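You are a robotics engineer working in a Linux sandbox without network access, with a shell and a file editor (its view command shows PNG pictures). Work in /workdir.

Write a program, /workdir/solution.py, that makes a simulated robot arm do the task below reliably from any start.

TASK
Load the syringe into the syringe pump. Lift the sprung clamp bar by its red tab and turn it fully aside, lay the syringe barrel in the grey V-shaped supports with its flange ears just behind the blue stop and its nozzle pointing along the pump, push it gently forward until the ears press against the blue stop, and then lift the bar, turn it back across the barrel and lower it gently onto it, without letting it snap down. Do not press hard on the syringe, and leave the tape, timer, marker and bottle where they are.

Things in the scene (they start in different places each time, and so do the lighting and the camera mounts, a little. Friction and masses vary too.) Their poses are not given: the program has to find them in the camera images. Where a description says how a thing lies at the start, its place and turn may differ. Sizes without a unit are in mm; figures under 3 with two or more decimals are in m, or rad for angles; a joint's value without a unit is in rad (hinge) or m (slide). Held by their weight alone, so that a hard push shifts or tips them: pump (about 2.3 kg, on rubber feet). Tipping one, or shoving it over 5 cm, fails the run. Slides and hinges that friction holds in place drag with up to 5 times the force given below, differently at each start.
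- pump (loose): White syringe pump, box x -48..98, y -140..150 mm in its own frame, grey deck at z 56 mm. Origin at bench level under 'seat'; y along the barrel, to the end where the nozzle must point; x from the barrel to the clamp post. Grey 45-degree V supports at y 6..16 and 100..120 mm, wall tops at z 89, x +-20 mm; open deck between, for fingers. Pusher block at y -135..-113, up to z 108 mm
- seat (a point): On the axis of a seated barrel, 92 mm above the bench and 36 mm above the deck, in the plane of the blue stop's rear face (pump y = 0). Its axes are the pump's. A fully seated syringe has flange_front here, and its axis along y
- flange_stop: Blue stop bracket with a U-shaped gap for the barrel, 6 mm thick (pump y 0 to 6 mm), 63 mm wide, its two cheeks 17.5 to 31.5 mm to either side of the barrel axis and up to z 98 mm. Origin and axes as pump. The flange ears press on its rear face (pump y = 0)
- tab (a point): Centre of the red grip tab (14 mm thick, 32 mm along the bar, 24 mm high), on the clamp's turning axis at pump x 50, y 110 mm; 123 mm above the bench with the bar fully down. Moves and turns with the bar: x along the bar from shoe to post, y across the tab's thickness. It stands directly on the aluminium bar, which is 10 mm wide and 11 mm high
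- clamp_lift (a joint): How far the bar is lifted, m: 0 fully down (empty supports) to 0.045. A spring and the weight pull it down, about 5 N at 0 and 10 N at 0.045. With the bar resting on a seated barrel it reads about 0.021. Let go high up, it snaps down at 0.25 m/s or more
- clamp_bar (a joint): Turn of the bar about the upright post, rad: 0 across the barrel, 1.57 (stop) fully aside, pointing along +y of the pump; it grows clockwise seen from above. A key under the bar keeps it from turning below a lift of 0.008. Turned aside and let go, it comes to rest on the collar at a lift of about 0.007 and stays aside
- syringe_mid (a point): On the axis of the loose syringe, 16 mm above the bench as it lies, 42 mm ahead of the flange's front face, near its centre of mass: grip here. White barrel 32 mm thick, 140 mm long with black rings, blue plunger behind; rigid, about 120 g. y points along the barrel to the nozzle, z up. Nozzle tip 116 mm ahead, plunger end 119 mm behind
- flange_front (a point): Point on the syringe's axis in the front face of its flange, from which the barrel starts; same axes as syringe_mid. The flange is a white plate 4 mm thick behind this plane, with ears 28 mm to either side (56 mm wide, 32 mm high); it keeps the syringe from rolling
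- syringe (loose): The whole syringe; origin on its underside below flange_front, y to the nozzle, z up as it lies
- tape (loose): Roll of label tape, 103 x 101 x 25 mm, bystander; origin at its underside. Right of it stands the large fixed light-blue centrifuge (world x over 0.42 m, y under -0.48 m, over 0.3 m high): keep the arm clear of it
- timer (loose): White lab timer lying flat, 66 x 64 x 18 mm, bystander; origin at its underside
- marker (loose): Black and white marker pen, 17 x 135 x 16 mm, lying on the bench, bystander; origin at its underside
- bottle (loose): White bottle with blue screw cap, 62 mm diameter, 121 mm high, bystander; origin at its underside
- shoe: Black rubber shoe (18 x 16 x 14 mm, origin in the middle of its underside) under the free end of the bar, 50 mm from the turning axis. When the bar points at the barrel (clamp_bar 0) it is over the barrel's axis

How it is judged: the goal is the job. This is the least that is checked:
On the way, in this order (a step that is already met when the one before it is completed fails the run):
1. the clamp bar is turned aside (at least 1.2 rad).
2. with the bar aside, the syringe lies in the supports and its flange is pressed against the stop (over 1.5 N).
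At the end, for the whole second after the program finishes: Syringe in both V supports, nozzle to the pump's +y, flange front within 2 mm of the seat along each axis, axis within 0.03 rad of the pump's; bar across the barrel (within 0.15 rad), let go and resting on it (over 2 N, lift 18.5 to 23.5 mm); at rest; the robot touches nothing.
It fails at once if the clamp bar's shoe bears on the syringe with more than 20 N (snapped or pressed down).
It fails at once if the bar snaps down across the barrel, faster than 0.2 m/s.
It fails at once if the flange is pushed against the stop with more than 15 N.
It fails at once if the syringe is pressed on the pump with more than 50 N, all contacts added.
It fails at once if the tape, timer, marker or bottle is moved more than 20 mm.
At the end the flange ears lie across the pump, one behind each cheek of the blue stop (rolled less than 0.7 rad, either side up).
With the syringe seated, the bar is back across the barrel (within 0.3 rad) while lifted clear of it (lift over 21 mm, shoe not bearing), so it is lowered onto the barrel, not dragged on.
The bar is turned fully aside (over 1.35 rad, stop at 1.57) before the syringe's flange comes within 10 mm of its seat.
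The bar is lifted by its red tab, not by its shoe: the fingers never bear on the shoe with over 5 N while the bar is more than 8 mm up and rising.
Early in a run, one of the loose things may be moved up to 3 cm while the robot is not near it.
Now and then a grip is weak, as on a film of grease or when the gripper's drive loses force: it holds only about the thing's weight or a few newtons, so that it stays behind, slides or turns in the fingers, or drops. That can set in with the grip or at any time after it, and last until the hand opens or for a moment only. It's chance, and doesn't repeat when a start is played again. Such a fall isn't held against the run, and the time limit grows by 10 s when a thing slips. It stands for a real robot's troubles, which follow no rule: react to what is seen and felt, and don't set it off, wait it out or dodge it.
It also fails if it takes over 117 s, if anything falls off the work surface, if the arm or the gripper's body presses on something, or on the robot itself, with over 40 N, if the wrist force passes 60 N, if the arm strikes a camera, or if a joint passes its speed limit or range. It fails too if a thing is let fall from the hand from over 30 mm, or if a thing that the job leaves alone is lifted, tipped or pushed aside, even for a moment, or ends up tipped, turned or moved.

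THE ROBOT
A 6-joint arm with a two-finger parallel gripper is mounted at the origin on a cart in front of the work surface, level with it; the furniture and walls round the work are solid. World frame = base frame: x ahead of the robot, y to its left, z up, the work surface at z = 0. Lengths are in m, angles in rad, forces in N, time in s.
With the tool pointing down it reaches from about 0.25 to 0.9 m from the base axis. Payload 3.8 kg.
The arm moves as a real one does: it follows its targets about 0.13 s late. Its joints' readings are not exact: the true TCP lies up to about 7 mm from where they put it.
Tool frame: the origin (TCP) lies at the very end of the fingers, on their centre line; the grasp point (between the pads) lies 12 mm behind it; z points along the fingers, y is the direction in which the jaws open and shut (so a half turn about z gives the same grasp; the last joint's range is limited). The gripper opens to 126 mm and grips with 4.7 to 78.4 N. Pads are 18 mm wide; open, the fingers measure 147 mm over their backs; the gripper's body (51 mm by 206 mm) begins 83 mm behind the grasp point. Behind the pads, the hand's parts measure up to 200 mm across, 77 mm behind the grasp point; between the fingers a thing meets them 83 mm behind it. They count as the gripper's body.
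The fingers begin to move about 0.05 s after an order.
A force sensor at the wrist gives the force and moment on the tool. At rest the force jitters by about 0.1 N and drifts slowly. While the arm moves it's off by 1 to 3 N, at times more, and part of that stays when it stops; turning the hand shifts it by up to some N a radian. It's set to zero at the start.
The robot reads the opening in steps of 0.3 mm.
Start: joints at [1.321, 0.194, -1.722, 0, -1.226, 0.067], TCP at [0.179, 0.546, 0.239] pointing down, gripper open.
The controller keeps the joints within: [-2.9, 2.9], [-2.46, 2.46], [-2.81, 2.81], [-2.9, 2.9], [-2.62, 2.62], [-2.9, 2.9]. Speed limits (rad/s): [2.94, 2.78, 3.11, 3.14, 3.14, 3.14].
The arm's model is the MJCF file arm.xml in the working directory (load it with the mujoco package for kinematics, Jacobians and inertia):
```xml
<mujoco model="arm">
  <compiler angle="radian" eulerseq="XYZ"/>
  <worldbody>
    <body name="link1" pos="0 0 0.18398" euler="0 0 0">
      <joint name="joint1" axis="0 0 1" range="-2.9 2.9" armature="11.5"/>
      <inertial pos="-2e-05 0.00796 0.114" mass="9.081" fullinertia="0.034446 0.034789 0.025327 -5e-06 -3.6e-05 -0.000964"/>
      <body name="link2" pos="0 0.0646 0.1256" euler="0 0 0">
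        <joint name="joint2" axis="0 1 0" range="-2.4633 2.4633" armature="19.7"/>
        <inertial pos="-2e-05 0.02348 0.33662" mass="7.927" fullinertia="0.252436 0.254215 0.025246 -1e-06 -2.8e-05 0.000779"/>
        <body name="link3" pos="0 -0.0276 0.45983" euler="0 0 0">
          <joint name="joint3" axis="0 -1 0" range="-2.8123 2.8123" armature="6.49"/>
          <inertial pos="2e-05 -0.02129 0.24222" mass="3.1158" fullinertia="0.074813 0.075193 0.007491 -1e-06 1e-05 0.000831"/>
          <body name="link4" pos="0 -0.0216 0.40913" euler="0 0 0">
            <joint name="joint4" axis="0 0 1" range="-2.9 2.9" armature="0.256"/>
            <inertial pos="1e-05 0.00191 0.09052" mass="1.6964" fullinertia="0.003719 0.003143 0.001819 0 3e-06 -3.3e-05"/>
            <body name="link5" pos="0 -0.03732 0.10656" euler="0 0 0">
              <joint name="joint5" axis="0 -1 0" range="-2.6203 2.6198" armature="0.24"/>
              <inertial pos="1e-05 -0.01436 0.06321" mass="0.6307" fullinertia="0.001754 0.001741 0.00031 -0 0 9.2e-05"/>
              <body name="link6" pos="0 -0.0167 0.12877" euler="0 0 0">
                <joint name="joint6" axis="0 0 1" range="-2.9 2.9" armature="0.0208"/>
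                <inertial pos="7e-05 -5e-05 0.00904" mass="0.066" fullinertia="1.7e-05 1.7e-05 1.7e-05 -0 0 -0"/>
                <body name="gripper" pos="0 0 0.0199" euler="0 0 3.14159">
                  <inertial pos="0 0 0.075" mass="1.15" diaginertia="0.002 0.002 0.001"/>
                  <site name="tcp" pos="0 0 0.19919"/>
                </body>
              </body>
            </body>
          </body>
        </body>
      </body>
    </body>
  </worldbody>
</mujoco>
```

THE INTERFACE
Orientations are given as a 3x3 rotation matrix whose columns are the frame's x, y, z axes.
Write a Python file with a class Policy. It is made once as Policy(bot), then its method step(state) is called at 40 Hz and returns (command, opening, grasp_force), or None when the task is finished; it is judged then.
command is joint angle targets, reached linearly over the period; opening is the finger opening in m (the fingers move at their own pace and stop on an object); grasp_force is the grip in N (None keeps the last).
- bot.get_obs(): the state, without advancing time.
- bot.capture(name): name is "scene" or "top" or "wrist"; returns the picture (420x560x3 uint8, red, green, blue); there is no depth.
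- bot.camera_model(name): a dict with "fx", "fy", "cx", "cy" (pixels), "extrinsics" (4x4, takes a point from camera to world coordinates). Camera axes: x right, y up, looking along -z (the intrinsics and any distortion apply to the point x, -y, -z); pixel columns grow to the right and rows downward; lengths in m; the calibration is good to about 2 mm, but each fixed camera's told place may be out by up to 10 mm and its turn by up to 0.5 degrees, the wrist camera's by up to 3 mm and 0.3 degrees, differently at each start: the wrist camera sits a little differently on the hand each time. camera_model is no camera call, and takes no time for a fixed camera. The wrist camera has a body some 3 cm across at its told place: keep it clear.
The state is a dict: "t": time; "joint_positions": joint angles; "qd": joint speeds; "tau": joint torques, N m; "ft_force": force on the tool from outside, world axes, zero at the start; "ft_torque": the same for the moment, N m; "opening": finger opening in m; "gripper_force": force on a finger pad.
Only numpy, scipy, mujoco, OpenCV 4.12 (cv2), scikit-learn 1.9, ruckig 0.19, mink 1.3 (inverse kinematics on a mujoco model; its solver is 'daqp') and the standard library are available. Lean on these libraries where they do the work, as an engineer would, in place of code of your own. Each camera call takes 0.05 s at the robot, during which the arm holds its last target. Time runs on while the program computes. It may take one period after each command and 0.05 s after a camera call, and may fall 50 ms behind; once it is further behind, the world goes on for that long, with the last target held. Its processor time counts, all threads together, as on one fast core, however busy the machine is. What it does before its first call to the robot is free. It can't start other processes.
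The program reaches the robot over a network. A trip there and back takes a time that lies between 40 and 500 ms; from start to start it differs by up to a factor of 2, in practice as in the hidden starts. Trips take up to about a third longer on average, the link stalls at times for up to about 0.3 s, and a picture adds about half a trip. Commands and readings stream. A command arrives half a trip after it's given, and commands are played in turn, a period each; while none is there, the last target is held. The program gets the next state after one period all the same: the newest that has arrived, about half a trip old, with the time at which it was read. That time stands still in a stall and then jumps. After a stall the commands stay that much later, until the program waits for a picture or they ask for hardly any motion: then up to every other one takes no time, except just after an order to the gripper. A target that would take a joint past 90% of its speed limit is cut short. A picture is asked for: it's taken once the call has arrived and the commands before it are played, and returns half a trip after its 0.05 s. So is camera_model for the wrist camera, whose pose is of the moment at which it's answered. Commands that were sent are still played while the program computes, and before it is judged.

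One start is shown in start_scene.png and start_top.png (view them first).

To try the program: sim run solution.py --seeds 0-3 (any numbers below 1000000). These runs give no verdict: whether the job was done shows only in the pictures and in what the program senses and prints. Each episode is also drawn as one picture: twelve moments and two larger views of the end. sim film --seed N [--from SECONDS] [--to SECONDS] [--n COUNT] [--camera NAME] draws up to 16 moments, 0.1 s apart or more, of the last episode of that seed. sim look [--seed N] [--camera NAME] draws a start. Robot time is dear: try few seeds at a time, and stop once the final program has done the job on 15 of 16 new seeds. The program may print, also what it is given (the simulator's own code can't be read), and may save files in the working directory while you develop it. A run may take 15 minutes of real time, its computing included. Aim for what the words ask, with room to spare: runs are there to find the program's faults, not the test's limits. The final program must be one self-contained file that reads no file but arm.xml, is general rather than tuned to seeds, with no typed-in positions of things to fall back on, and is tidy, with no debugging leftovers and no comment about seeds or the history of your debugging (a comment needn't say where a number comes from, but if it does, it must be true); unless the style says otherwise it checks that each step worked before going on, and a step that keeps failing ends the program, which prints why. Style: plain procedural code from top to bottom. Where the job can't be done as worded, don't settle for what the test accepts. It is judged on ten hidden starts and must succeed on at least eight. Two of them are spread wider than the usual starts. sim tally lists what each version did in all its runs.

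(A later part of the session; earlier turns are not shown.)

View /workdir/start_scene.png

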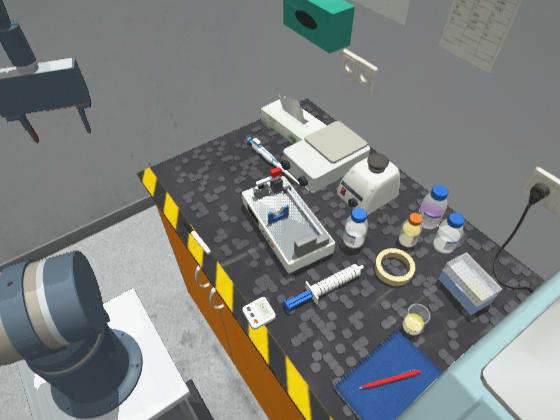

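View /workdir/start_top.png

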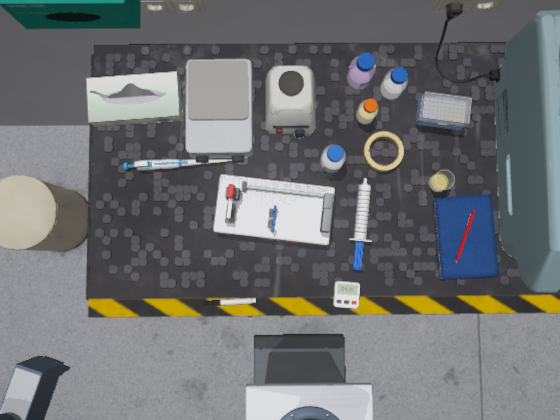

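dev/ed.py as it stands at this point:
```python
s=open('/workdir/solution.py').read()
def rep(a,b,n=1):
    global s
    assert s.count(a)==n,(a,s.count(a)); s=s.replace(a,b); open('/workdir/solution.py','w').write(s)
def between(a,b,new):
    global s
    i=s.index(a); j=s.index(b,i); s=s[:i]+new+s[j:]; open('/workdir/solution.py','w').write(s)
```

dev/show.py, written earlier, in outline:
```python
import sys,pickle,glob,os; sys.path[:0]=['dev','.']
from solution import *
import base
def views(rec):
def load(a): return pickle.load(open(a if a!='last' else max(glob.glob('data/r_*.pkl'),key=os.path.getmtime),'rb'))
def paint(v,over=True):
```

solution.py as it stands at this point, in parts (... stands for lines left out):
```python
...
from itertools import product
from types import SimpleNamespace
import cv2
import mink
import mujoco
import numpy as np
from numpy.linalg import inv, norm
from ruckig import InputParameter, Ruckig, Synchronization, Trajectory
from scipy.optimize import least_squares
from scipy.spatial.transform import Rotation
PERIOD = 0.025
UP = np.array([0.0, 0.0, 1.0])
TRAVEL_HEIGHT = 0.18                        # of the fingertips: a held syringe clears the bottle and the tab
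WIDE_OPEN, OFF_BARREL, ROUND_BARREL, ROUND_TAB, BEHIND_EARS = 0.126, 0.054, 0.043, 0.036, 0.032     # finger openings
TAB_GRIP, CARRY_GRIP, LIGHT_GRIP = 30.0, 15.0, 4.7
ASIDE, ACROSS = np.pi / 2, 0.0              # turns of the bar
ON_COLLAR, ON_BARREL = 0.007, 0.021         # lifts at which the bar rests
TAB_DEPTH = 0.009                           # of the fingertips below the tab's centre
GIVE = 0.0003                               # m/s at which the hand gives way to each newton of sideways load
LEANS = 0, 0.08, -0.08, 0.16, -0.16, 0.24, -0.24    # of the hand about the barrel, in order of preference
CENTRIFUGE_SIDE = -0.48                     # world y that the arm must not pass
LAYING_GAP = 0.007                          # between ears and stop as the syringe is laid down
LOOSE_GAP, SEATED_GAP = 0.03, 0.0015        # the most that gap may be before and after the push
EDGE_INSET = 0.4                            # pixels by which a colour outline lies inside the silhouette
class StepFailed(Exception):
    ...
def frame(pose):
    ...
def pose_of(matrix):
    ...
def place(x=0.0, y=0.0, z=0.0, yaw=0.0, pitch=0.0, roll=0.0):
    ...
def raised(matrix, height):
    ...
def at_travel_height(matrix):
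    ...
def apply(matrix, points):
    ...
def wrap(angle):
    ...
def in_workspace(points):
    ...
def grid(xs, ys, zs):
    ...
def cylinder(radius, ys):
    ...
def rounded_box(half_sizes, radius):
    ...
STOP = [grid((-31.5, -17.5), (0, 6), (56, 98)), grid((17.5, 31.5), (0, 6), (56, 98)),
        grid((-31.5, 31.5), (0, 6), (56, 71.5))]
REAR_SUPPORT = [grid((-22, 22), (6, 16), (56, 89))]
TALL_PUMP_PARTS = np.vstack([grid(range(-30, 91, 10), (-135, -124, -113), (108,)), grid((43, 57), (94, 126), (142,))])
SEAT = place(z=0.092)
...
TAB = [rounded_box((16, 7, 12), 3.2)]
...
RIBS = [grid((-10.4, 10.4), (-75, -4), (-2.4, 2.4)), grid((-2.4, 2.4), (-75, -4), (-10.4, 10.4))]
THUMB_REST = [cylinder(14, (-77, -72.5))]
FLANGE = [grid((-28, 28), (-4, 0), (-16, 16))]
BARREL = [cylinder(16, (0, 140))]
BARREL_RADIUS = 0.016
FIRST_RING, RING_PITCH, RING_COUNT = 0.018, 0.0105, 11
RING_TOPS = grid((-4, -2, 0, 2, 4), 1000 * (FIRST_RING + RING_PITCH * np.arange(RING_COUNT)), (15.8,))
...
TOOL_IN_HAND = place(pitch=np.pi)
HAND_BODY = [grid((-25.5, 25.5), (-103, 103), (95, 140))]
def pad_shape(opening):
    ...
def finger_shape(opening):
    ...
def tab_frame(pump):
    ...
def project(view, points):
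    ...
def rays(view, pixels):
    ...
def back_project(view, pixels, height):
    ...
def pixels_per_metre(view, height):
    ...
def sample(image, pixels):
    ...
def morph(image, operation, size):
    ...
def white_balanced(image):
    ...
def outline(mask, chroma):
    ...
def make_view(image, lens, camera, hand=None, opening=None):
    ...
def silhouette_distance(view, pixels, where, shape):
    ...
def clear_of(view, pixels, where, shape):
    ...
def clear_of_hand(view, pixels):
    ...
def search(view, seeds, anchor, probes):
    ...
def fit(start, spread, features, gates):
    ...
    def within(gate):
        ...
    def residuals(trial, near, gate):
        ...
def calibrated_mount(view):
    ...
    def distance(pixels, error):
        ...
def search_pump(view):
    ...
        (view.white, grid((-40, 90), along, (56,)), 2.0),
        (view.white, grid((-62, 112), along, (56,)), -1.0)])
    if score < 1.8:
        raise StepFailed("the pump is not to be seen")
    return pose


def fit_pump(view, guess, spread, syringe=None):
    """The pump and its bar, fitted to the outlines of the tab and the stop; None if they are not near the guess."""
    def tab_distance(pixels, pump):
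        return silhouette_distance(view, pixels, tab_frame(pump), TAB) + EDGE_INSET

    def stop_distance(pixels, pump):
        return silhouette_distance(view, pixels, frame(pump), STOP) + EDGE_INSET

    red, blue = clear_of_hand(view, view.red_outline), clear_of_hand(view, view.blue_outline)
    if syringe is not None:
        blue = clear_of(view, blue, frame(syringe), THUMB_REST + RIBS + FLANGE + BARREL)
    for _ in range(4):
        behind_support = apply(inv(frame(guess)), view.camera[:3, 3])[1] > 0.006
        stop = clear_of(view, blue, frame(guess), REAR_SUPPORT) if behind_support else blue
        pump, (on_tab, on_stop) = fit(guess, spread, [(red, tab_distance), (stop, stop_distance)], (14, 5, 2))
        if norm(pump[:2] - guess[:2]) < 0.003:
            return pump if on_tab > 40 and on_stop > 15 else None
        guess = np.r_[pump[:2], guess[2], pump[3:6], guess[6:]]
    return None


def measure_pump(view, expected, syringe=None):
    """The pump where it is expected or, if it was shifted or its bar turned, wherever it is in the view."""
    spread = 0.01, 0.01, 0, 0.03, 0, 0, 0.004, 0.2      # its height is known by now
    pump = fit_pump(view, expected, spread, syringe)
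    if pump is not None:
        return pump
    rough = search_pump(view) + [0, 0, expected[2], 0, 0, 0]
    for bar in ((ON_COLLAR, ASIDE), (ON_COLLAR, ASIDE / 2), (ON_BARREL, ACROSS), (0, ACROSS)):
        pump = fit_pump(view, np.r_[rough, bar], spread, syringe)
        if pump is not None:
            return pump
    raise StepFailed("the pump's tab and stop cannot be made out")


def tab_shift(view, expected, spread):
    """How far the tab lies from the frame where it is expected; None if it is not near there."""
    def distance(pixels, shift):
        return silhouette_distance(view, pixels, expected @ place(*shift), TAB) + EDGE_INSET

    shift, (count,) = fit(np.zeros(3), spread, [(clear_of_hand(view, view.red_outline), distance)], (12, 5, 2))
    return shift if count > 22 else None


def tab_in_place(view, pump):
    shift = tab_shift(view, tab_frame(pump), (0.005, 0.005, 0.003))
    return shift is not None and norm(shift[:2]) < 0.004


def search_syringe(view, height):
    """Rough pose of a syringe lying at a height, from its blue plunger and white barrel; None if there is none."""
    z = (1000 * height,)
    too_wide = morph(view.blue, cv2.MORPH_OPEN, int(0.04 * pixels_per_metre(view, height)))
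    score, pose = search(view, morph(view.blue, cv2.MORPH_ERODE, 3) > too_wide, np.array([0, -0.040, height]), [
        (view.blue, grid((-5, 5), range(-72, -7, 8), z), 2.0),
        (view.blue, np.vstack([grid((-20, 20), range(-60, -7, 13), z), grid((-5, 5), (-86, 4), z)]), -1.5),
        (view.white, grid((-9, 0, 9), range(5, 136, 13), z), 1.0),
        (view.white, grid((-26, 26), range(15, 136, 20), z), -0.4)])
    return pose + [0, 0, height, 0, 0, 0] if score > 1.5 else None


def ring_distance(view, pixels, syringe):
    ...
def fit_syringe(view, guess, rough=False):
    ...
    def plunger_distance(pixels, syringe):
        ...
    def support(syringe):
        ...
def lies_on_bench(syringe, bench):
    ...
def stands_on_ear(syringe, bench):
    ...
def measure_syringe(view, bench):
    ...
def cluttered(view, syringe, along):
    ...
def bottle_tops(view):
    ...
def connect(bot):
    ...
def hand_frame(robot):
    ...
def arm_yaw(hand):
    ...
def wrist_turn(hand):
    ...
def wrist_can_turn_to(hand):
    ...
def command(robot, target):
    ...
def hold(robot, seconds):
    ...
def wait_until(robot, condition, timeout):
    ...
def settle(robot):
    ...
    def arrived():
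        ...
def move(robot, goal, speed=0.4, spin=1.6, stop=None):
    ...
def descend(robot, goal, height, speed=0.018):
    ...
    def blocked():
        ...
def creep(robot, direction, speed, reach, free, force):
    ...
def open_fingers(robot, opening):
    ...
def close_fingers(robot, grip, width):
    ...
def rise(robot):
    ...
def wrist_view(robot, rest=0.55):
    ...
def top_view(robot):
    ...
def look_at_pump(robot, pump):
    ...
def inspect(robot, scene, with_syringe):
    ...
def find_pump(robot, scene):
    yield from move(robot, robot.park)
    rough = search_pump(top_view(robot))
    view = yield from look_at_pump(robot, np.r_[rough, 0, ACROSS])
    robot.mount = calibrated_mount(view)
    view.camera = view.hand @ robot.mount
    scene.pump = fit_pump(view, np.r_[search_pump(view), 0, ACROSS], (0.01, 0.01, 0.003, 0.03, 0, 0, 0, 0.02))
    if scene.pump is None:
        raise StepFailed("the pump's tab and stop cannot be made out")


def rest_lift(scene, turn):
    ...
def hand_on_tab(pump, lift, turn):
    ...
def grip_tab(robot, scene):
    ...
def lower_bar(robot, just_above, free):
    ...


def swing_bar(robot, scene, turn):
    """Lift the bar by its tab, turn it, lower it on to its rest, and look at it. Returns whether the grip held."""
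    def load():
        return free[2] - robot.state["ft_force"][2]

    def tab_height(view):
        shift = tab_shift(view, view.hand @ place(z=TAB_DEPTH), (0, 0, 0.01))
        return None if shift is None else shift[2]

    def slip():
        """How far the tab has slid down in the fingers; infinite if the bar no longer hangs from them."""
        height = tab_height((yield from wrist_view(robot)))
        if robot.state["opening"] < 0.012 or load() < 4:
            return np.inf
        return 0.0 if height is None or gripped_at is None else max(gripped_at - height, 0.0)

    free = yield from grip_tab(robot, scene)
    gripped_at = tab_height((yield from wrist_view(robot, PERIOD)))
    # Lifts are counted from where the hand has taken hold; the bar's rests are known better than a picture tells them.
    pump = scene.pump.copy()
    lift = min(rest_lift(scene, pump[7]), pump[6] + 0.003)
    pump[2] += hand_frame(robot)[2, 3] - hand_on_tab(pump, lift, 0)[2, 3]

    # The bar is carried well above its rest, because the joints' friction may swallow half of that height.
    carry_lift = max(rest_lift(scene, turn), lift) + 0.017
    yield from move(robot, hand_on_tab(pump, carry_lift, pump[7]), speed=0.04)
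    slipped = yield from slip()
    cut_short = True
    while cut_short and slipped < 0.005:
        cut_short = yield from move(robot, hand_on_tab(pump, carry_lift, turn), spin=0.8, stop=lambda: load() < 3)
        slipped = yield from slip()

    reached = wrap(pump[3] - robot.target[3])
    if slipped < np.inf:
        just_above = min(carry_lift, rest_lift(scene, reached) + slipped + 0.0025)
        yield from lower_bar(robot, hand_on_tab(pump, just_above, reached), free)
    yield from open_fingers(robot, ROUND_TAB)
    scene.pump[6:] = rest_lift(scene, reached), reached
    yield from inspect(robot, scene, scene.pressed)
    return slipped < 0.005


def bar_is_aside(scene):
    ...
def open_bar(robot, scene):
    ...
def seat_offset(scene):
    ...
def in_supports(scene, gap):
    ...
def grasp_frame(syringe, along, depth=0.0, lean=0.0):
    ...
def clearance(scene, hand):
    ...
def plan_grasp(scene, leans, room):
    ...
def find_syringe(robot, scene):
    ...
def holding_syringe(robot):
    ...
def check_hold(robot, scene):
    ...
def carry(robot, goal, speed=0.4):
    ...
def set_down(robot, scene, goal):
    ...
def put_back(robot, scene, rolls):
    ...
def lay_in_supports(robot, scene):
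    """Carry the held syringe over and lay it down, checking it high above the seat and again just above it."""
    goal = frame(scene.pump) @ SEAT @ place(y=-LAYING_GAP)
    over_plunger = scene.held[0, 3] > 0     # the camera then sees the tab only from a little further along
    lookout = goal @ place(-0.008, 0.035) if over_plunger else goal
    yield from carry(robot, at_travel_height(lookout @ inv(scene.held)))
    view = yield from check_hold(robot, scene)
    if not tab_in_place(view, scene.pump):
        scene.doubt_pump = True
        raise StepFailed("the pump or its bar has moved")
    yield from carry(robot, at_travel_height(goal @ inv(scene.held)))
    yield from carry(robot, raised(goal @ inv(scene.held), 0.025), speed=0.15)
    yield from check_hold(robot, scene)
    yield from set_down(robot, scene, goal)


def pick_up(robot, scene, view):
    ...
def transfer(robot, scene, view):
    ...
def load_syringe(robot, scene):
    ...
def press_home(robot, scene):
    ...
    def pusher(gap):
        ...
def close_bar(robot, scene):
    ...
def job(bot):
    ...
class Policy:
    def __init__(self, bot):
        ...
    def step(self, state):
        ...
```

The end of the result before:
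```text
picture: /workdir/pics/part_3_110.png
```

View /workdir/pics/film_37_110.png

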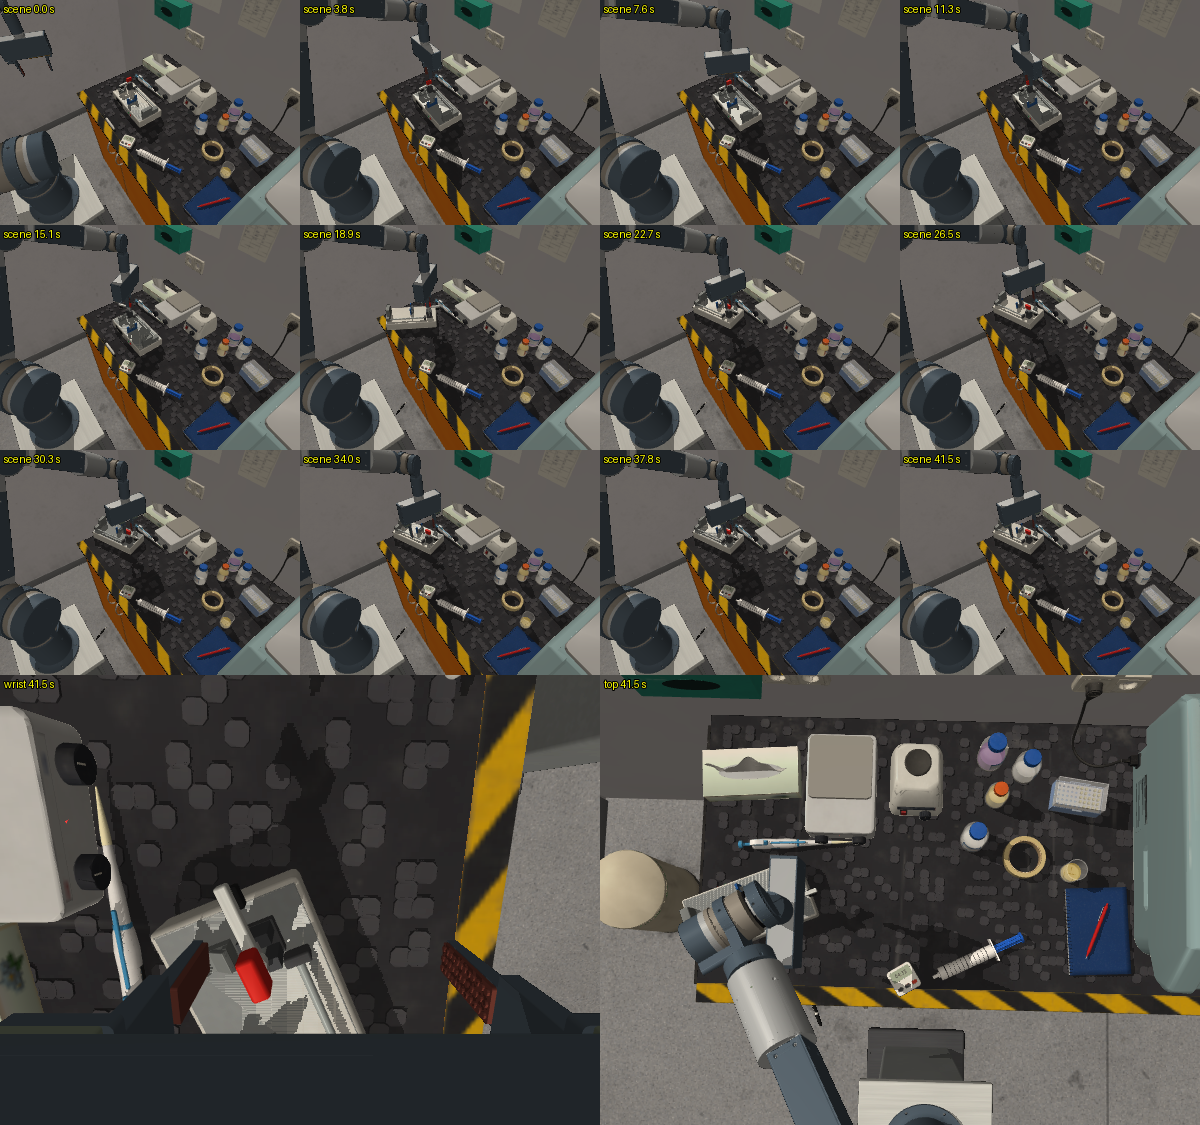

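```bash
cd /workdir && cat > dev/short.py <<'E'

_P0=Policy
class Policy:
    def __init__(s,bot): s.p=_P0(bot); s.commands=s.p.commands
    def step(s,st): return None if st['t']>7 else s.p.step(st)
E
cat dev/with_prints.py dev/short.py dev/rec.py > dev/t.py; sim run dev/t.py --seeds 110
```

```text
seed 110: ran (8.46 s, 0.33 s of it while the program computed)
  peaks (forces smoothed over 0.04 s; joint_speed as a share of its limit): {'wrist_N': 2.01, 'joint_speed': 0.46}
  printed:
       pump [537.9 234.3   5.5  11.7   0.    0.    0.   -1.6] 161 173
      2.6 s  find pump: done
       tab [-4.  -5.7  1.1] 42
       pump [523.5 233.8   5.5  24.9   0.    0.    0.4  10.5] 41 0
       pump [ 524.9  212.7    5.5    5.3    0.     0.     1.2 3116.3] 144 115
      6.2 s  open bar: the tab is no longer where it was seen
    saved data/r_2244972.pkl
seed 110 drawn, picture: /workdir/pics/film_38_110.png
1 run
```

```bash
cd /workdir && python - <<'E'
import sys; sys.path.insert(0,'dev')
from ed import *
between("def fit_pump","def tab_shift",'''def fit_pump(view, guess, spread, syringe=None):
    """The pump and its bar, fitted to the outlines of the tab and the stop; None if they are not near the guess."""
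    def tab_distance(pixels, pump):
        return silhouette_distance(view, pixels, tab_frame(pump), TAB) + EDGE_INSET

    def stop_distance(pixels, pump):
        return silhouette_distance(view, pixels, frame(pump), STOP) + EDGE_INSET

    red, blue = clear_of_hand(view, view.red_outline), clear_of_hand(view, view.blue_outline)
    if syringe is not None:
        blue = clear_of(view, blue, frame(syringe), THUMB_REST + RIBS + FLANGE + BARREL)
    for _ in range(4):
        behind_support = apply(inv(frame(guess)), view.camera[:3, 3])[1] > 0.006
        stop = clear_of(view, blue, frame(guess), REAR_SUPPORT) if behind_support else blue
        pump, (on_tab, on_stop) = fit(guess, spread, [(red, tab_distance), (stop, stop_distance)], (14, 5, 2))
        if norm(pump[:2] - guess[:2]) < 0.003:
            # The tab looks the same after a half turn, so the fit can end where the bar cannot be.
            possible = -0.004 < pump[6] < 0.03 and ACROSS - 0.1 < pump[7] < ASIDE + 0.1
            return pump if possible and on_tab > 70 and on_stop > 25 else None
        guess = np.r_[pump[:2], guess[2], pump[3:6], guess[6:]]
    return None


def measure_pump(view, expected, syringe=None):
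    """The pump where it is expected or, if it was shifted or its bar turned, wherever it is in the view."""
    spread = 0.01, 0.01, 0, 0.03, 0, 0, 0.004, 0.2      # its height is known by now
    pump = fit_pump(view, expected, spread, syringe)
    if pump is not None:
        return pump
    rough = search_pump(view) + [0, 0, expected[2], 0, 0, 0]
    for bar in (expected[6:], (0, ACROSS), (ON_COLLAR, ASIDE), (ON_COLLAR, ASIDE / 2), (ON_BARREL, ACROSS)):
        pump = fit_pump(view, np.r_[rough, bar], spread, syringe)
        if pump is not None:
            return pump
    raise StepFailed("the pump's tab and stop cannot be made out")


''')
E
cat > dev/stress.py <<'E'
import sys,io,contextlib,glob,time; sys.path.insert(0,'dev')
from show import *
from multiprocessing import Pool
np.set_printoptions(precision=1,suppress=True,linewidth=220)
def run(f):
    rng=np.random.default_rng(int(f[-11:-4]))
    rec=load(f); V=[v for v in views(rec) if v.hand is not None]; out=[]
    p=fit_pump(V[0],np.r_[search_pump(V[0]),0,0],(0.01,0.01,0.003,0.03,0,0,0,0.02)); done=set()
    for k,v in enumerate(V):
        h=pose_of(inv(frame(p))@v.hand)
        if v.opening<0.1 or abs(h[0])>0.05 or not -0.06<h[1]<0.12: continue
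        aside=abs(h[3]+1.57)<0.03
        if not aside and abs(h[3])>0.1: continue
        s=fit_syringe(v,pose_of(frame(p)@SEAT@place(y=-0.003)))[0] if v.t>33 else None
        try: p=measure_pump(v,np.r_[p[:6],(0.007,1.57) if aside else (0.021 if v.t>40 else 0,0)],s)
        except StepFailed: out.append('FAIL%.0f'%v.t); continue
        kind=(aside,s is None,k>0)
        if kind in done: continue
        done.add(kind); bad=fail=0; worst=np.zeros(4)
        for n in range(10):
            a=rng.uniform(0,7); r=rng.uniform(0.003,0.032); e=p.copy(); e[:2]+=r*np.array([np.cos(a),np.sin(a)]); e[3]+=rng.normal()*0.03
            if n>=8: e[6:]=[(0,0),(0.007,1.57),(0.007,0.8),(0.021,0)][rng.integers(4)]
            try: q=measure_pump(v,e,s)
            except StepFailed: fail+=1; continue
            d=np.abs([norm(q[:2]-p[:2]),q[3]-p[3],q[6]-p[6],q[7]-p[7]])*1e3; worst=np.maximum(worst,d)
        out.append('%s%s f%d %s'%('A' if aside else 'X','' if s is None else 's',fail,worst))
    mz=[abs(l[2]['ft_torque'][2]) for l in rec['log'] if any('swing_bar' in x for x in l[0]) and not any('lower_bar' in x for x in l[0])]
    return f[-11:-4]+' Mz %.2f '%max(mz)+' '.join(out)
if __name__=='__main__':
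    for r in Pool(4).imap(run,sorted(glob.glob('data/r_22[1234]*.pkl'))): print(r)
E
nproc; OMP_NUM_THREADS=1 python dev/stress.py
```

```text
4
2216148 Mz 0.36 X f0 [0.5 4.9 0.9 6.8] A f0 [0.1 0.6 0.1 0.4] As f0 [0.1 0.7 0.1 7.9] Xs f0 [10.2 87.2  1.2 88. ]
2218043 Mz 0.51 X f0 [0.1 1.3 0.3 6.4] X f0 [0.4 4.  0.6 3.6] A f0 [0.  0.1 0.  0.1] As f0 [0.  0.3 0.  7.5] Xs f0 [0.3 3.4 0.6 8.8]
2218966 Mz 0.34 X f0 [0.4 4.  0.9 3.8] X f0 [0.1 0.6 0.1 5.9] A f0 [0.1 0.6 0.  7. ] As f0 [0.1 0.5 0.  0.4] Xs f0 [0.1 0.8 0.1 0.8]
2219610 Mz 0.31 X f0 [0.1 1.  0.2 7.6] A f0 [0.  0.2 0.  6.4] As f0 [0.  0.2 0.  7.6] Xs f0 [ 9.8 84.5  1.5 84.7]
2225477 Mz 0.16 X f0 [0.2 2.3 0.4 8.1] A f0 [0.1 0.6 0.1 7.9] As f0 [0.  0.4 0.  6.3] Xs f0 [0.2 2.2 0.4 7.9]
2225527 Mz 0.29 X f0 [0.1 1.  0.2 7.5] A f0 [0.1 1.2 0.1 1. ] As f0 [0.1 0.8 0.1 6.5] Xs f0 [0.3 2.9 0.4 9.2]
2225535 Mz 0.23 X f0 [0.1 0.5 0.1 7.5] X f0 [0.5 4.8 1.  4.2] A f0 [0.  0.1 0.  0.1] As f0 [0.  0.3 0.  7.6] Xs f0 [0.  0.1 0.  0.1]
2227101 Mz 0.16 X f0 [0.  0.4 0.1 8.1] A f0 [0.  0.1 0.  0. ] As f0 [0. 0. 0. 0.] Xs f0 [0.3 2.7 0.4 8.5]
2227171 Mz 0.17 X f0 [0.  0.2 0.  0.3] A f0 [0.  0.4 0.  0.3] As f0 [0.  0.3 0.  6.9] Xs f0 [0.3 2.7 0.6 3. ]
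2227227 Mz 0.38 X f0 [0.3 3.2 0.5 3.3] A f0 [0.  0.2 0.  6.9] As f0 [0.  0.  0.  0.1] Xs f0 [0.3 2.9 0.4 9.5]
2227482 Mz 0.35 X f0 [0.1 1.2 0.1 6.9] X f0 [0.  0.3 0.  0.3] A f0 [0.1 0.9 0.1 0.7] As f0 [0.  0.3 0.  7.8] Xs f0 [0.3 2.6 0.5 8.4]
2229128 Mz 0.31 X f0 [0.3 3.2 0.4 2.9] A f0 [0.1 0.4 0.  7. ] As f0 [0.  0.4 0.  0.4] Xs f0 [0.  0.2 0.  0.2]
2230238 Mz 0.09 X f0 [0.1 0.9 0.1 0.7] A f0 [0.1 0.7 0.1 7.4]
2231073 Mz 0.21 X f0 [0.1 0.8 0.1 7. ] X f0 [0.1 1.2 0.1 1.2] A f0 [ 0.2  1.5  0.3 27.6] As f0 [0.1 0.6 0.  7. ] Xs f0 [ 0.4  3.8  0.5 14.6]
2233222 Mz 0.10 X f0 [0.1 1.3 0.1 7.6] A f0 [0.1 1.  0.1 7.2]
2233610 Mz 0.08 X f0 [0.  0.2 0.  0.2] A f0 [0.  0.2 0.  7.2]
2234103 Mz 0.38 X f0 [0.1 0.7 0.1 0.6] X f0 [0.3 3.7 0.5 8.2] A f0 [0.1 0.6 0.1 6.7] As f0 [0.1 0.6 0.  0.6] Xs f0 [0.4 3.6 0.5 8.6]
2236170 Mz 0.24 X f0 [0.1 0.8 0.1 7.2] A f0 [0.1 0.7 0.  7.2] As f0 [0.  0.3 0.  0.4] Xs f0 [ 9.5 81.5  1.2 81.7]
2239092 Mz 0.28 X f0 [0.1 0.8 0.1 0.7] A f0 [0.  0.1 0.  0.2] As f0 [0.  0.  0.  0.1] Xs f0 [0.4 3.7 0.7 3.8]
2239964 Mz 0.22 X f0 [0.5 5.3 0.6 4.8] A f0 [0.  0.2 0.  7.2] As f0 [0.  0.1 0.  0.1] Xs f0 [0.3 2.9 0.6 1.9]
2244972 Mz 0.04 X f0 [0.7 6.2 0.8 5.9] X f0 [0.5 5.7 1.2 4.9]
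```

```bash
cd /workdir && python - <<'E'
import sys; sys.path.insert(0,'dev')
from ed import *
rep('''    """The pump and its bar, fitted to the outlines of the tab and the stop; None if they are not near the guess."""
''','''    """The pump and its bar, fitted to the outlines of the tab and the stop, and the number of pixels that bear it out.

    Gives None and 0 if they are not near the guess.
    """
''')
rep('''            return pump if possible and on_tab > 70 and on_stop > 25 else None
        guess = np.r_[pump[:2], guess[2], pump[3:6], guess[6:]]
    return None
''','''            return (pump, on_tab + on_stop) if possible and on_tab > 70 and on_stop > 25 else (None, 0)
        guess = np.r_[pump[:2], guess[2], pump[3:6], guess[6:]]
    return None, 0
''')
between("    pump = fit_pump(view, expected, spread, syringe)","def tab_shift",'''    pump, support = fit_pump(view, expected, spread, syringe)
    if pump is None or norm(tab_frame(pump)[:2, 3] - tab_frame(expected)[:2, 3]) > 0.004:
        rough = search_pump(view) + [0, 0, expected[2], 0, 0, 0]
        bars = (0, ACROSS), (ON_BARREL, ACROSS), (ON_COLLAR, ASIDE / 2), (ON_COLLAR, ASIDE)
        fits = [fit_pump(view, np.r_[rough, bar], spread, syringe) for bar in bars]
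        pump, _ = max(fits + [(pump, support)], key=lambda found: found[1])
    if pump is None:
        raise StepFailed("the pump's tab and stop cannot be made out")
    return pump


''')
rep("    scene.pump = fit_pump(view, np.r_[search_pump","    scene.pump, _ = fit_pump(view, np.r_[search_pump")
rep('''    def tab_height(view):''','''    def jammed():
        return abs(robot.state["ft_torque"][2]) > 0.8

    def tab_height(view):''')
rep('''    while cut_short and slipped < 0.005:
        cut_short = yield from move(robot, hand_on_tab(pump, carry_lift, turn), spin=0.8, stop=lambda: load() < 3)
''','''    while cut_short and slipped < 0.005 and not jammed():
        cut_short = yield from move(robot, hand_on_tab(pump, carry_lift, turn), spin=0.8,
                                    stop=lambda: load() < 3 or jammed())
''')
E
sed -i 's/0,0,0,0.02)); done=set()/0,0,0,0.02))[0]; done=set()/; s/for n in range(10):/for n in range(24 if s is None and not aside else 8):/; s/if n>=8:/if n%8==7:/; s/r=rng.uniform(0.003,0.032)/r=rng.uniform(0.003,0.016 if n%2 else 0.032)/' dev/stress.py; time OMP_NUM_THREADS=1 python dev/stress.py;  awk 'length>120{print FILENAME": "FNR}' solution.py
```

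```text
2216148 Mz 0.36 X f0 [0.1 0.9 0.2 6.6] A f0 [0.1 0.5 0.  7.4] As f0 [0.  0.2 0.  7.5] Xs f0 [0.6 6.3 0.9 6.7]
2218043 Mz 0.51 X f0 [0.1 1.1 0.1 1.2] X f0 [0.  0.1 0.  0.4] A f0 [0.  0.3 0.  8.2] As f0 [0.  0.1 0.  7.4] Xs f0 [0.3 3.4 0.6 3.4]
2218966 Mz 0.34 X f0 [0.4 4.8 0.9 4.6] X f0 [0. 0. 0. 0.] A f0 [0.1 0.7 0.  7.5] As f0 [0.1 1.  0.1 6.8] Xs f0 [0.4 3.6 0.6 3.8]
2219610 Mz 0.31 X f0 [0.  0.2 0.  0.2] A f0 [0.  0.2 0.  6.5] As f0 [0.  0.1 0.  7.4] Xs f0 [ 9.7 84.   1.4 84.2]
2225477 Mz 0.16 X f0 [0.2 2.6 0.4 2.7] A f0 [0.  0.1 0.  8.1] As f0 [0.  0.3 0.  6.8] Xs f0 [0.2 2.4 0.5 2.5]
2225527 Mz 0.29 X f0 [0.  0.5 0.  0.4] A f0 [0.1 1.  0.1 6.5] As f0 [0.1 0.6 0.1 6.6] Xs f0 [0.  0.3 0.  0.3]
2225535 Mz 0.23 X f0 [0.1 0.5 0.1 0.5] X f0 [0.5 4.7 0.7 4.4] A f0 [0.  0.1 0.  7.9] As f0 [0.  0.3 0.  0.2] Xs f0 [0.3 3.1 0.6 3.4]
2227101 Mz 0.16 X f0 [0.2 2.6 0.4 2.7] A f0 [0.  0.2 0.  7.5] As f0 [0.  0.2 0.  7.1] Xs f0 [0.  0.2 0.  0.2]
2227171 Mz 0.17 X f0 [0.  0.1 0.  0.2] A f0 [0.  0.2 0.  6.9] As f0 [0.  0.1 0.  6.9] Xs f0 [0.3 2.7 0.6 3. ]
2227227 Mz 0.38 X f0 [0.  0.1 0.  0.1] A f0 [0.  0.2 0.  7.1] As f0 [0.  0.2 0.  6.7] Xs f0 [0. 0. 0. 0.]
2227482 Mz 0.35 X f0 [0.1 1.1 0.1 1. ] X f0 [0.  0.1 0.  0.2] A f0 [0.1 0.6 0.1 7.8] As f0 [0.1 0.5 0.  8.2] Xs f0 [0.2 1.7 0.1 1.8]
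2229128 Mz 0.31 X f0 [0.2 2.5 0.4 2.1] A f0 [0.  0.2 0.  6.9] As f0 [0.  0.1 0.  6.6] Xs f0 [0.  0.1 0.  0.1]
2230238 Mz 0.09 X f0 [0.1 0.8 0.1 0.7] A f0 [0.1 0.9 0.1 8.1]
2231073 Mz 0.21 X f0 [0.1 0.8 0.1 0.7] X f0 [0.1 1.1 0.1 1.1] A f0 [ 0.   0.8  0.1 27. ] As f0 [0.  0.3 0.  6.5] Xs f0 [ 0.4  3.8  0.5 14.6]
2233222 Mz 0.10 X f0 [0.1 1.3 0.1 1.1] A f0 [0.1 1.  0.1 0.7]
2233610 Mz 0.08 X f0 [0.6 5.3 0.8 4.7] A f0 [0.  0.2 0.  7.3]
2234103 Mz 0.38 X f0 [0.1 0.7 0.1 0.6] X f0 [0.1 1.2 0.1 1.2] A f0 [0.  0.3 0.  6.3] As f0 [0.  0.3 0.  6.9] Xs f0 [0.  0.2 0.  0.2]
2236170 Mz 0.24 X f0 [0.1 0.8 0.1 0.7] A f0 [0.1 1.  0.1 8.4] As f0 [0.  0.1 0.  7.2] Xs f0 [0. 0. 0. 0.]
2239092 Mz 0.28 X f0 [0.1 0.8 0.1 0.7] A f0 [0.  0.2 0.  7.7] As f0 [0.  0.2 0.  7.7] Xs f0 [0.  0.  0.  0.1]
2239964 Mz 0.22 X f0 [0. 0. 0. 0.] A f0 [0.  0.2 0.  7.3] As f0 [0.  0.3 0.  7.8] Xs f0 [0.3 2.9 0.6 1.9]
2244972 Mz 0.04 X f0 [0.  0.1 0.  0.1] X f0 [0. 0. 0. 0.]

real	1m11.988s
user	4m25.549s
sys	0m0.448s
```

```bash
cd /workdir && sim run solution.py --seeds 110-115 | grep -v ": done"
```

```text
seed 110: ran (71.76 s, 1.24 s of it while the program computed)
  peaks (forces smoothed over 0.04 s; joint_speed as a share of its limit): {'wrist_N': 11.67, 'joint_speed': 0.4}
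  printed:
      6.2 s  open bar: the tab is no longer where it was seen
    The syringe is loaded and clamped.
seed 111: ran (73.19 s, 1.04 s of it while the program computed)
  peaks (forces smoothed over 0.04 s; joint_speed as a share of its limit): {'wrist_N': 11.81, 'joint_speed': 0.66}
  printed:
    The syringe is loaded and clamped.
seed 112: ran (68.38 s, 1.09 s of it while the program computed)
  peaks (forces smoothed over 0.04 s; joint_speed as a share of its limit): {'wrist_N': 11.8, 'joint_speed': 0.35}
  printed:
    The syringe is loaded and clamped.
seed 113: ran (77.14 s, 1.34 s of it while the program computed)
  peaks (forces smoothed over 0.04 s; joint_speed as a share of its limit): {'wrist_N': 11.68, 'joint_speed': 0.7}
  printed:
      6.8 s  open bar: the tab is no longer where it was seen
    The syringe is loaded and clamped.
seed 114: ran (76.58 s, 1.3 s of it while the program computed)
  peaks (forces smoothed over 0.04 s; joint_speed as a share of its limit): {'wrist_N': 11.42, 'joint_speed': 0.64}
  printed:
      7.1 s  open bar: the tab is no longer where it was seen
    The syringe is loaded and clamped.
seed 115: stopped at 6.01 s: the force at the wrist passed 60 N (6.01 s, 0.07 s of it while the program computed)
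  peaks (forces smoothed over 0.04 s; joint_speed as a share of its limit): {'wrist_N': 61.53, 'joint_speed': 0.37}
  printed:
seed 110 drawn, picture: /workdir/pics/film_44_110.png
seed 111 drawn, picture: /workdir/pics/film_44_111.png
seed 112 drawn, picture: /workdir/pics/film_44_112.png
seed 113 drawn, picture: /workdir/pics/film_44_113.png
seed 114 drawn, picture: /workdir/pics/film_44_114.png
seed 115 drawn, picture: /workdir/pics/film_44_115.png
6 run
```

```bash
cd /workdir && sim film --seed 115 --from 2.7 --to 6.0 --n 16 --camera wrist
```

View /workdir/pics/part_4_115.png

```text
picture: /workdir/pics/part_4_115.png
```

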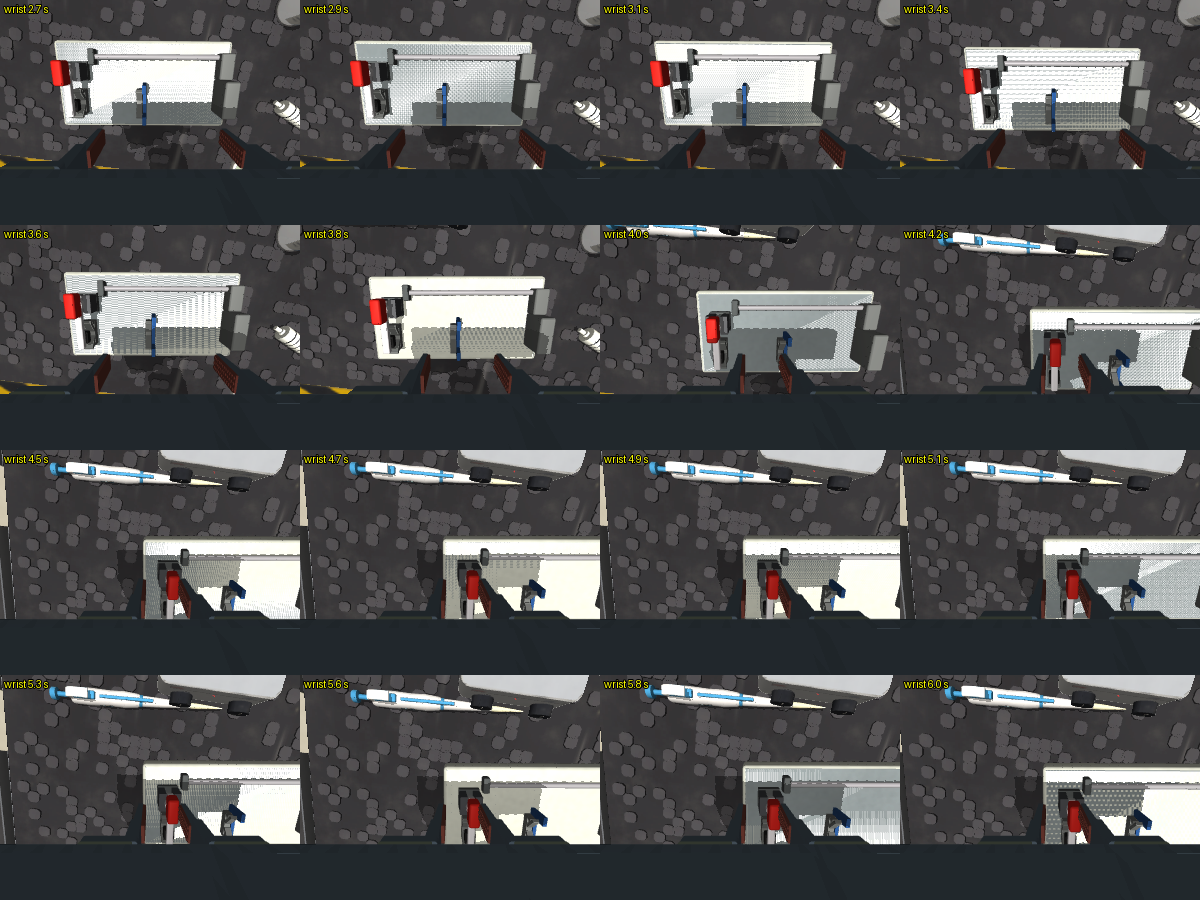

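```bash
cd /workdir && python - <<'E'
import sys; sys.path.insert(0,'dev')
from ed import *
between("def tab_shift","def search_syringe",'''def tab_shift(view, expected, spread, syringe=None):
    """How far the tab lies from the frame where it is expected; None unless that accounts for the red round there."""
    def distance(pixels, shift):
        return silhouette_distance(view, pixels, expected @ place(*shift), TAB) + EDGE_INSET

    red = clear_of_hand(view, view.red_outline)
    if syringe is not None:
        red = clear_of(view, red, syringe, FLANGE + BARREL)
    red = red[distance(red, np.zeros(3)) < 50]
    shift, (count,) = fit(np.zeros(3), spread, [(red, distance)], (25, 12, 5, 2))
    return shift if count > max(22, 0.8 * len(red)) else None


def tab_in_place(view, pump, syringe=None):
    shift = tab_shift(view, tab_frame(pump), (0.005, 0.005, 0.003), syringe)
    return shift is not None and norm(shift[:2]) < 0.004


''')
rep("    if not tab_in_place(view, scene.pump):","    if not tab_in_place(view, scene.pump, view.hand @ scene.held):")
E
cat > dev/stress2.py <<'E'
import sys,io,contextlib,glob,time; sys.path.insert(0,'dev')
from show import *
import solution as S
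from multiprocessing import Pool
np.set_printoptions(precision=1,suppress=True,linewidth=220)
f0=S.fit; last=[0,0]
def spy(a,b,c,g):
    r=f0(a,b,c,g); last[:]=r[1][0],len(c[0][0]); return r
S.fit=spy
def run(f):
    rng=np.random.default_rng(int(f[-11:-4]))
    rec=load(f); V=[v for v in views(rec) if v.hand is not None]; out=[]
    p=fit_pump(V[0],np.r_[search_pump(V[0]),0,0],(0.01,0.01,0.003,0.03,0,0,0,0.02))[0]; worst=0
    for k,v in enumerate(V):
        h=pose_of(inv(frame(p))@v.hand); aside=abs(h[3]+1.57)<0.03; s=None
        if v.opening>0.1 and abs(h[0])<0.05 and -0.06<h[1]<0.12 and (aside or abs(h[3])<0.1):
            s=fit_syringe(v,pose_of(frame(p)@SEAT@place(y=-0.003)))[0] if v.t>33 else None
            try: p=measure_pump(v,np.r_[p[:6],(0.007,1.57) if aside else (0.021 if v.t>40 else 0,0)],s)
            except StepFailed: pass
            continue
        if 0.012<v.opening<0.016:
            r=tab_shift(v,v.hand@place(z=TAB_DEPTH),(0,0,0.01)); out.append('h%d/%d'%tuple(last)+('!' if r is None else '')); continue
        if 0.034<v.opening<0.05 and norm(h[:2]-[0.05,0.11])<0.04: tag='C'
        elif 0.028<v.opening<0.034 and h[2]>0.16 and norm(h[:2])<0.14:
            tag='L'; fs=[fit_syringe(v,pose_of(v.hand@inv(place(y=0.044,z=-0.010,yaw=y)))) for y in(1.57,-1.57)]; s=max(fs,key=lambda b:b[1])[0]
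            if s is None: continue
            s=frame(s)
        else: continue
        ok=tab_in_place(v,p,s); out.append(tag+'%d/%d'%tuple(last)+('' if ok else '!'))
        if ok:
            for n in range(70):
                a=rng.uniform(0,7) if n%2 else rng.integers(4)*1.57+p[3]+rng.normal()*0.1; r=rng.uniform(0.003,0.032); e=p.copy(); e[:2]+=r*np.array([np.cos(a),np.sin(a)])
                if tab_in_place(v,e,s): worst=max(worst,r)
    return f[-11:-4]+' worst passed %.1f '%(worst*1e3)+' '.join(out)
if __name__=='__main__':
    for r in Pool(4).imap(run,sorted(glob.glob('data/r_22[1234]*.pkl'))): print(r)
E
time OMP_NUM_THREADS=1 python dev/stress2.py
```

```text
2216148 worst passed 4.0 h48/62! h60/60 h60/60 L136/136 h62/62 h59/59 h57/60
2218043 worst passed 3.9 h5/35! h3/37! h54/62 h59/59 h60/60 L184/184 h61/61 h33/62! h51/59
2218966 worst passed 3.8 h15/129! h17/128! h59/59 h60/60 h60/60 L137/137 h58/58 h54/57 h57/57
2219610 worst passed 4.1 h58/58 h59/59 h57/57 L179/179 h58/58 h52/57 h55/55
2225477 worst passed 5.7 C145/145 h52/60 h54/60 h60/60 L135/135 C147/147 h60/60 h60/60 h58/58
2225527 worst passed 4.2 C145/145 h51/60 h59/59 h61/61 L134/134 C146/146 h61/61 h60/60 h57/58
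2225535 worst passed 5.3 C36/132! C145/145 h59/59 h59/59 h57/57 L133/133 C146/146 h56/56 h54/54 h53/53
2227101 worst passed 4.4 C145/145 h52/60 h54/60 h60/60 L135/135 C146/146 h60/60 h59/59 h55/58
2227171 worst passed 4.6 C142/142 h46/58! h52/59 h60/60 L132/132 C144/144 h57/57 h57/57 h56/56
2227227 worst passed 4.9 C144/144 h46/59! h59/59 h60/60 L131/131 C145/145 h59/59 h51/58 h51/58
2227482 worst passed 4.3 C49/84! C144/144 h58/60 h61/61 h60/60 L183/183 L182/182 L183/183 C145/145 h59/59 h59/59 h56/56
2229128 worst passed 4.4 C145/145 h57/58 h58/58 h57/57 L134/134 C143/143 h59/59 h57/57 h57/57
2230238 worst passed 4.7 C145/145 h43/61! h56/62 h61/61 L154/154
2231073 worst passed 5.6 C46/80! C144/144 h58/58 h57/57 h62/69 C141/141 h58/58 h59/59 h58/58 L182/182 C144/144 h58/58 h56/56 h56/56
2233222 worst passed 4.7 C145/145 h43/62! h51/61 h62/62
2233610 worst passed 4.4 C144/144 h46/60! h59/59 h60/60
2234103 worst passed 5.2 C46/80! C144/144 h59/59 h57/57 h58/58 L76/76 C144/144 h57/59 h59/59 h58/58
2236170 worst passed 4.0 C142/142 h47/60! h59/59 h60/60 L82/82 C143/143 h59/59 h57/57 h57/57
2239092 worst passed 3.9 C143/143 h47/60! h58/59 h60/60 L85/85 C143/143 h59/59 h57/58 h57/57
2239964 worst passed 4.3 C143/143 h57/58 h58/58 h60/60 L89/89 C144/144 h58/58 h58/58 C142/142 h58/58 h58/58 h57/57
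2244972 worst passed 0.0 C42/91!

real	0m13.057s
user	0m44.707s
sys	0m0.359s
```

```bash
cd /workdir && for sp in "0,0.002,0.01" "0.001,0.002,0.01"; do sed "s/(0,0,0.01)); out.append('h%d\/%d'%tuple(last)+('!' if r is None else ''))/($sp)); out.append('h%d\/%d'%tuple(last)+('!' if r is None else ':%.1f'%(r[2]*1e3)))/; s/range(70)/range(0)/" dev/stress2.py > dev/s3.py; OMP_NUM_THREADS=1 python dev/s3.py | sed 's/ [CL][0-9]*\/[0-9]*!\?//g; s/worst passed 0.0//'; done
```

```text
2216148  h62/62:-1.2 h60/60:-0.6 h60/60:-0.4 h62/62:-1.4 h59/59:-1.4 h60/60:-0.8
2218043  h15/35! h17/37! h62/62:-1.6 h59/59:-1.1 h60/60:-1.1 h61/61:-2.4 h49/62! h59/59:-2.0
2218966  h46/129! h45/128! h59/59:-1.4 h60/60:-1.1 h60/60:-0.9 h58/58:0.3 h57/57:1.2 h57/57:1.3
2219610  h58/58:-0.3 h59/59:0.0 h57/57:0.0 h58/58:-0.3 h56/57:0.7 h55/55:0.7
2225477  h60/60:-1.0 h60/60:-1.1 h60/60:-1.1 h60/60:-0.7 h60/60:0.0 h58/58:0.2
2225527  h60/60:-0.5 h59/59:-1.0 h61/61:-0.1 h61/61:-0.7 h60/60:0.1 h58/58:0.1
2225535  h59/59:-1.4 h59/59:-1.5 h57/57:-1.0 h56/56:1.1 h54/54:1.1 h53/53:1.9
2227101  h60/60:-1.0 h60/60:-1.1 h60/60:-1.1 h60/60:-0.7 h59/59:-0.0 h58/58:0.2
2227171  h58/58:-0.9 h59/59:-0.9 h60/60:-0.9 h57/57:0.5 h57/57:1.0 h56/56:0.9
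2227227  h59/59:-1.3 h59/59:-1.1 h60/60:-0.8 h59/59:-1.2 h58/58:-0.4 h58/58:-0.6
2227482  h60/60:-0.9 h61/61:-0.7 h60/60:-0.9 h59/59:0.5 h59/59:0.1 h56/56:1.0
2229128  h58/58:-0.2 h58/58:-0.4 h57/57:-0.0 h59/59:-0.2 h56/57:0.6 h57/57:0.5
2230238  h61/61:-1.7 h62/62:-1.8 h61/61:-0.8
2231073  h58/58:-0.7 h57/57:-0.2 h68/69:-18.4 h58/58:-0.0 h59/59:0.2 h58/58:-0.6 h58/58:1.5 h56/56:1.2 h56/56:2.2
2233222  h62/62:-1.7 h61/61:-1.8 h62/62:-0.9
2233610  h60/60:-0.8 h59/59:-0.8 h60/60:-1.0
2234103  h59/59:-0.8 h57/57:-0.2 h58/58:-0.6 h59/59:-0.8 h59/59:-0.9 h58/58:-0.2
2236170  h60/60:-0.9 h59/59:-0.8 h60/60:-0.9 h59/59:-0.2 h57/57:-0.0 h57/57:0.5
2239092  h60/60:-0.9 h59/59:-0.9 h60/60:-0.9 h59/59:-0.5 h58/58:0.1 h57/57:0.4
2239964  h58/58:-0.4 h58/58:-0.5 h60/60:-0.6 h58/58:-0.6 h58/58:0.1 h58/58:-0.1 h58/58:0.1 h57/57:-0.2
2244972 
2216148  h62/62:0.8 h60/60:0.8 h60/60:1.0 h62/62:0.1 h59/59:0.1 h60/60:0.2
2218043  h34/35:29.7 h36/37:30.0 h62/62:0.3 h59/59:0.2 h60/60:0.2 h61/61:0.1 h62/62:0.3 h59/59:-0.0
2218966  h46/129! h46/128! h59/59:0.1 h60/60:0.1 h60/60:0.4 h58/58:1.2 h57/57:1.6 h57/57:1.4
2219610  h58/58:1.0 h59/59:1.5 h57/57:1.0 h58/58:0.7 h57/57:1.0 h55/55:0.8
2225477  h60/60:0.7 h60/60:0.7 h60/60:0.3 h60/60:0.8 h60/60:1.1 h58/58:0.9
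2225527  h60/60:1.2 h59/59:0.9 h61/61:1.3 h61/61:0.8 h60/60:1.0 h58/58:0.9
2225535  h59/59:-0.2 h59/59:-0.2 h57/57:-0.1 h56/56:1.8 h54/54:1.8 h53/53:1.7
2227101  h60/60:0.7 h60/60:0.7 h60/60:0.3 h60/60:0.8 h59/59:1.1 h58/58:0.9
2227171  h58/58:0.5 h59/59:0.5 h60/60:0.3 h57/57:0.7 h57/57:0.8 h56/56:0.8
2227227  h59/59:0.1 h59/59:0.3 h60/60:0.7 h59/59:0.4 h58/58:0.7 h58/58:0.6
2227482  h60/60:0.4 h61/61:0.2 h60/60:0.4 h59/59:0.8 h59/59:0.8 h56/56:0.8
2229128  h58/58:1.1 h58/58:0.7 h57/57:1.3 h59/59:1.0 h56/57:0.8 h57/57:0.5
2230238  h61/61:0.2 h62/62:0.2 h61/61:0.7
2231073  h58/58:0.4 h57/57:0.3 h68/69:-17.3 h58/58:0.8 h59/59:1.0 h58/58:0.6 h58/58:1.9 h56/56:1.8 h56/56:1.9
2233222  h62/62:0.3 h61/61:0.3 h62/62:1.1
2233610  h60/60:1.0 h59/59:0.8 h60/60:0.7
2234103  h59/59:0.4 h57/57:0.4 h58/58:0.5 h59/59:0.7 h59/59:0.7 h58/58:0.6
2236170  h60/60:0.8 h59/59:0.8 h60/60:0.7 h59/59:0.5 h57/57:0.6 h57/57:1.0
2239092  h60/60:0.8 h59/59:0.8 h60/60:0.6 h59/59:0.4 h58/58:0.5 h57/57:1.0
2239964  h58/58:0.9 h58/58:0.6 h60/60:0.8 h58/58:0.6 h58/58:0.7 h58/58:0.7 h58/58:0.8 h57/57:0.0
2244972
```

```bash
cd /workdir && python - <<'E'
import sys; sys.path.insert(0,'dev')
from ed import *
rep("place(z=TAB_DEPTH), (0, 0, 0.01))","place(z=TAB_DEPTH), (0.001, 0.002, 0.01))")
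E
awk 'length>120{print FILENAME": "FNR}' solution.py; sim run solution.py --seeds 115-121 | grep -v ": done"
```

```text
seed 115: ran (79.39 s, 1.43 s of it while the program computed)
  peaks (forces smoothed over 0.04 s; joint_speed as a share of its limit): {'wrist_N': 11.43, 'joint_speed': 0.37}
  printed:
      7.2 s  open bar: the tab is no longer where it was seen
    The syringe is loaded and clamped.
seed 116: ran (67.78 s, 1.14 s of it while the program computed)
  peaks (forces smoothed over 0.04 s; joint_speed as a share of its limit): {'wrist_N': 11.49, 'joint_speed': 0.72}
  printed:
    The syringe is loaded and clamped.
seed 117: ran (75.72 s, 1.41 s of it while the program computed)
  peaks (forces smoothed over 0.04 s; joint_speed as a share of its limit): {'wrist_N': 11.65, 'joint_speed': 0.78}
  printed:
      6.7 s  open bar: the tab is no longer where it was seen
    The syringe is loaded and clamped.
seed 118: ran (69.81 s, 1.09 s of it while the program computed)
  peaks (forces smoothed over 0.04 s; joint_speed as a share of its limit): {'wrist_N': 11.91, 'joint_speed': 0.34}
  printed:
    The syringe is loaded and clamped.
seed 119: ran (84.61 s, 1.48 s of it while the program computed)
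  peaks (forces smoothed over 0.04 s; joint_speed as a share of its limit): {'wrist_N': 16.17, 'joint_speed': 0.52}
  printed:
     26.4 s  load syringe: the syringe slipped out of the fingers
     56.8 s  press home: the ears were pressed with only 1.7 N
    The syringe is loaded and clamped.
seed 120: ran (68.34 s, 1.2 s of it while the program computed)
  peaks (forces smoothed over 0.04 s; joint_speed as a share of its limit): {'wrist_N': 11.83, 'joint_speed': 0.69}
  printed:
    The syringe is loaded and clamped.
seed 121: ran (74.08 s, 1.0 s of it while the program computed)
  peaks (forces smoothed over 0.04 s; joint_speed as a share of its limit): {'wrist_N': 11.89, 'joint_speed': 0.66}
  printed:
    The syringe is loaded and clamped.
seed 115 drawn, picture: /workdir/pics/film_51_115.png
seed 116 drawn, picture: /workdir/pics/film_51_116.png
seed 117 drawn, picture: /workdir/pics/film_51_117.png
seed 118 drawn, picture: /workdir/pics/film_51_118.png
seed 119 drawn, picture: /workdir/pics/film_51_119.png
seed 120 drawn, picture: /workdir/pics/film_51_120.png
seed 121 drawn, picture: /workdir/pics/film_51_121.png
7 run
```

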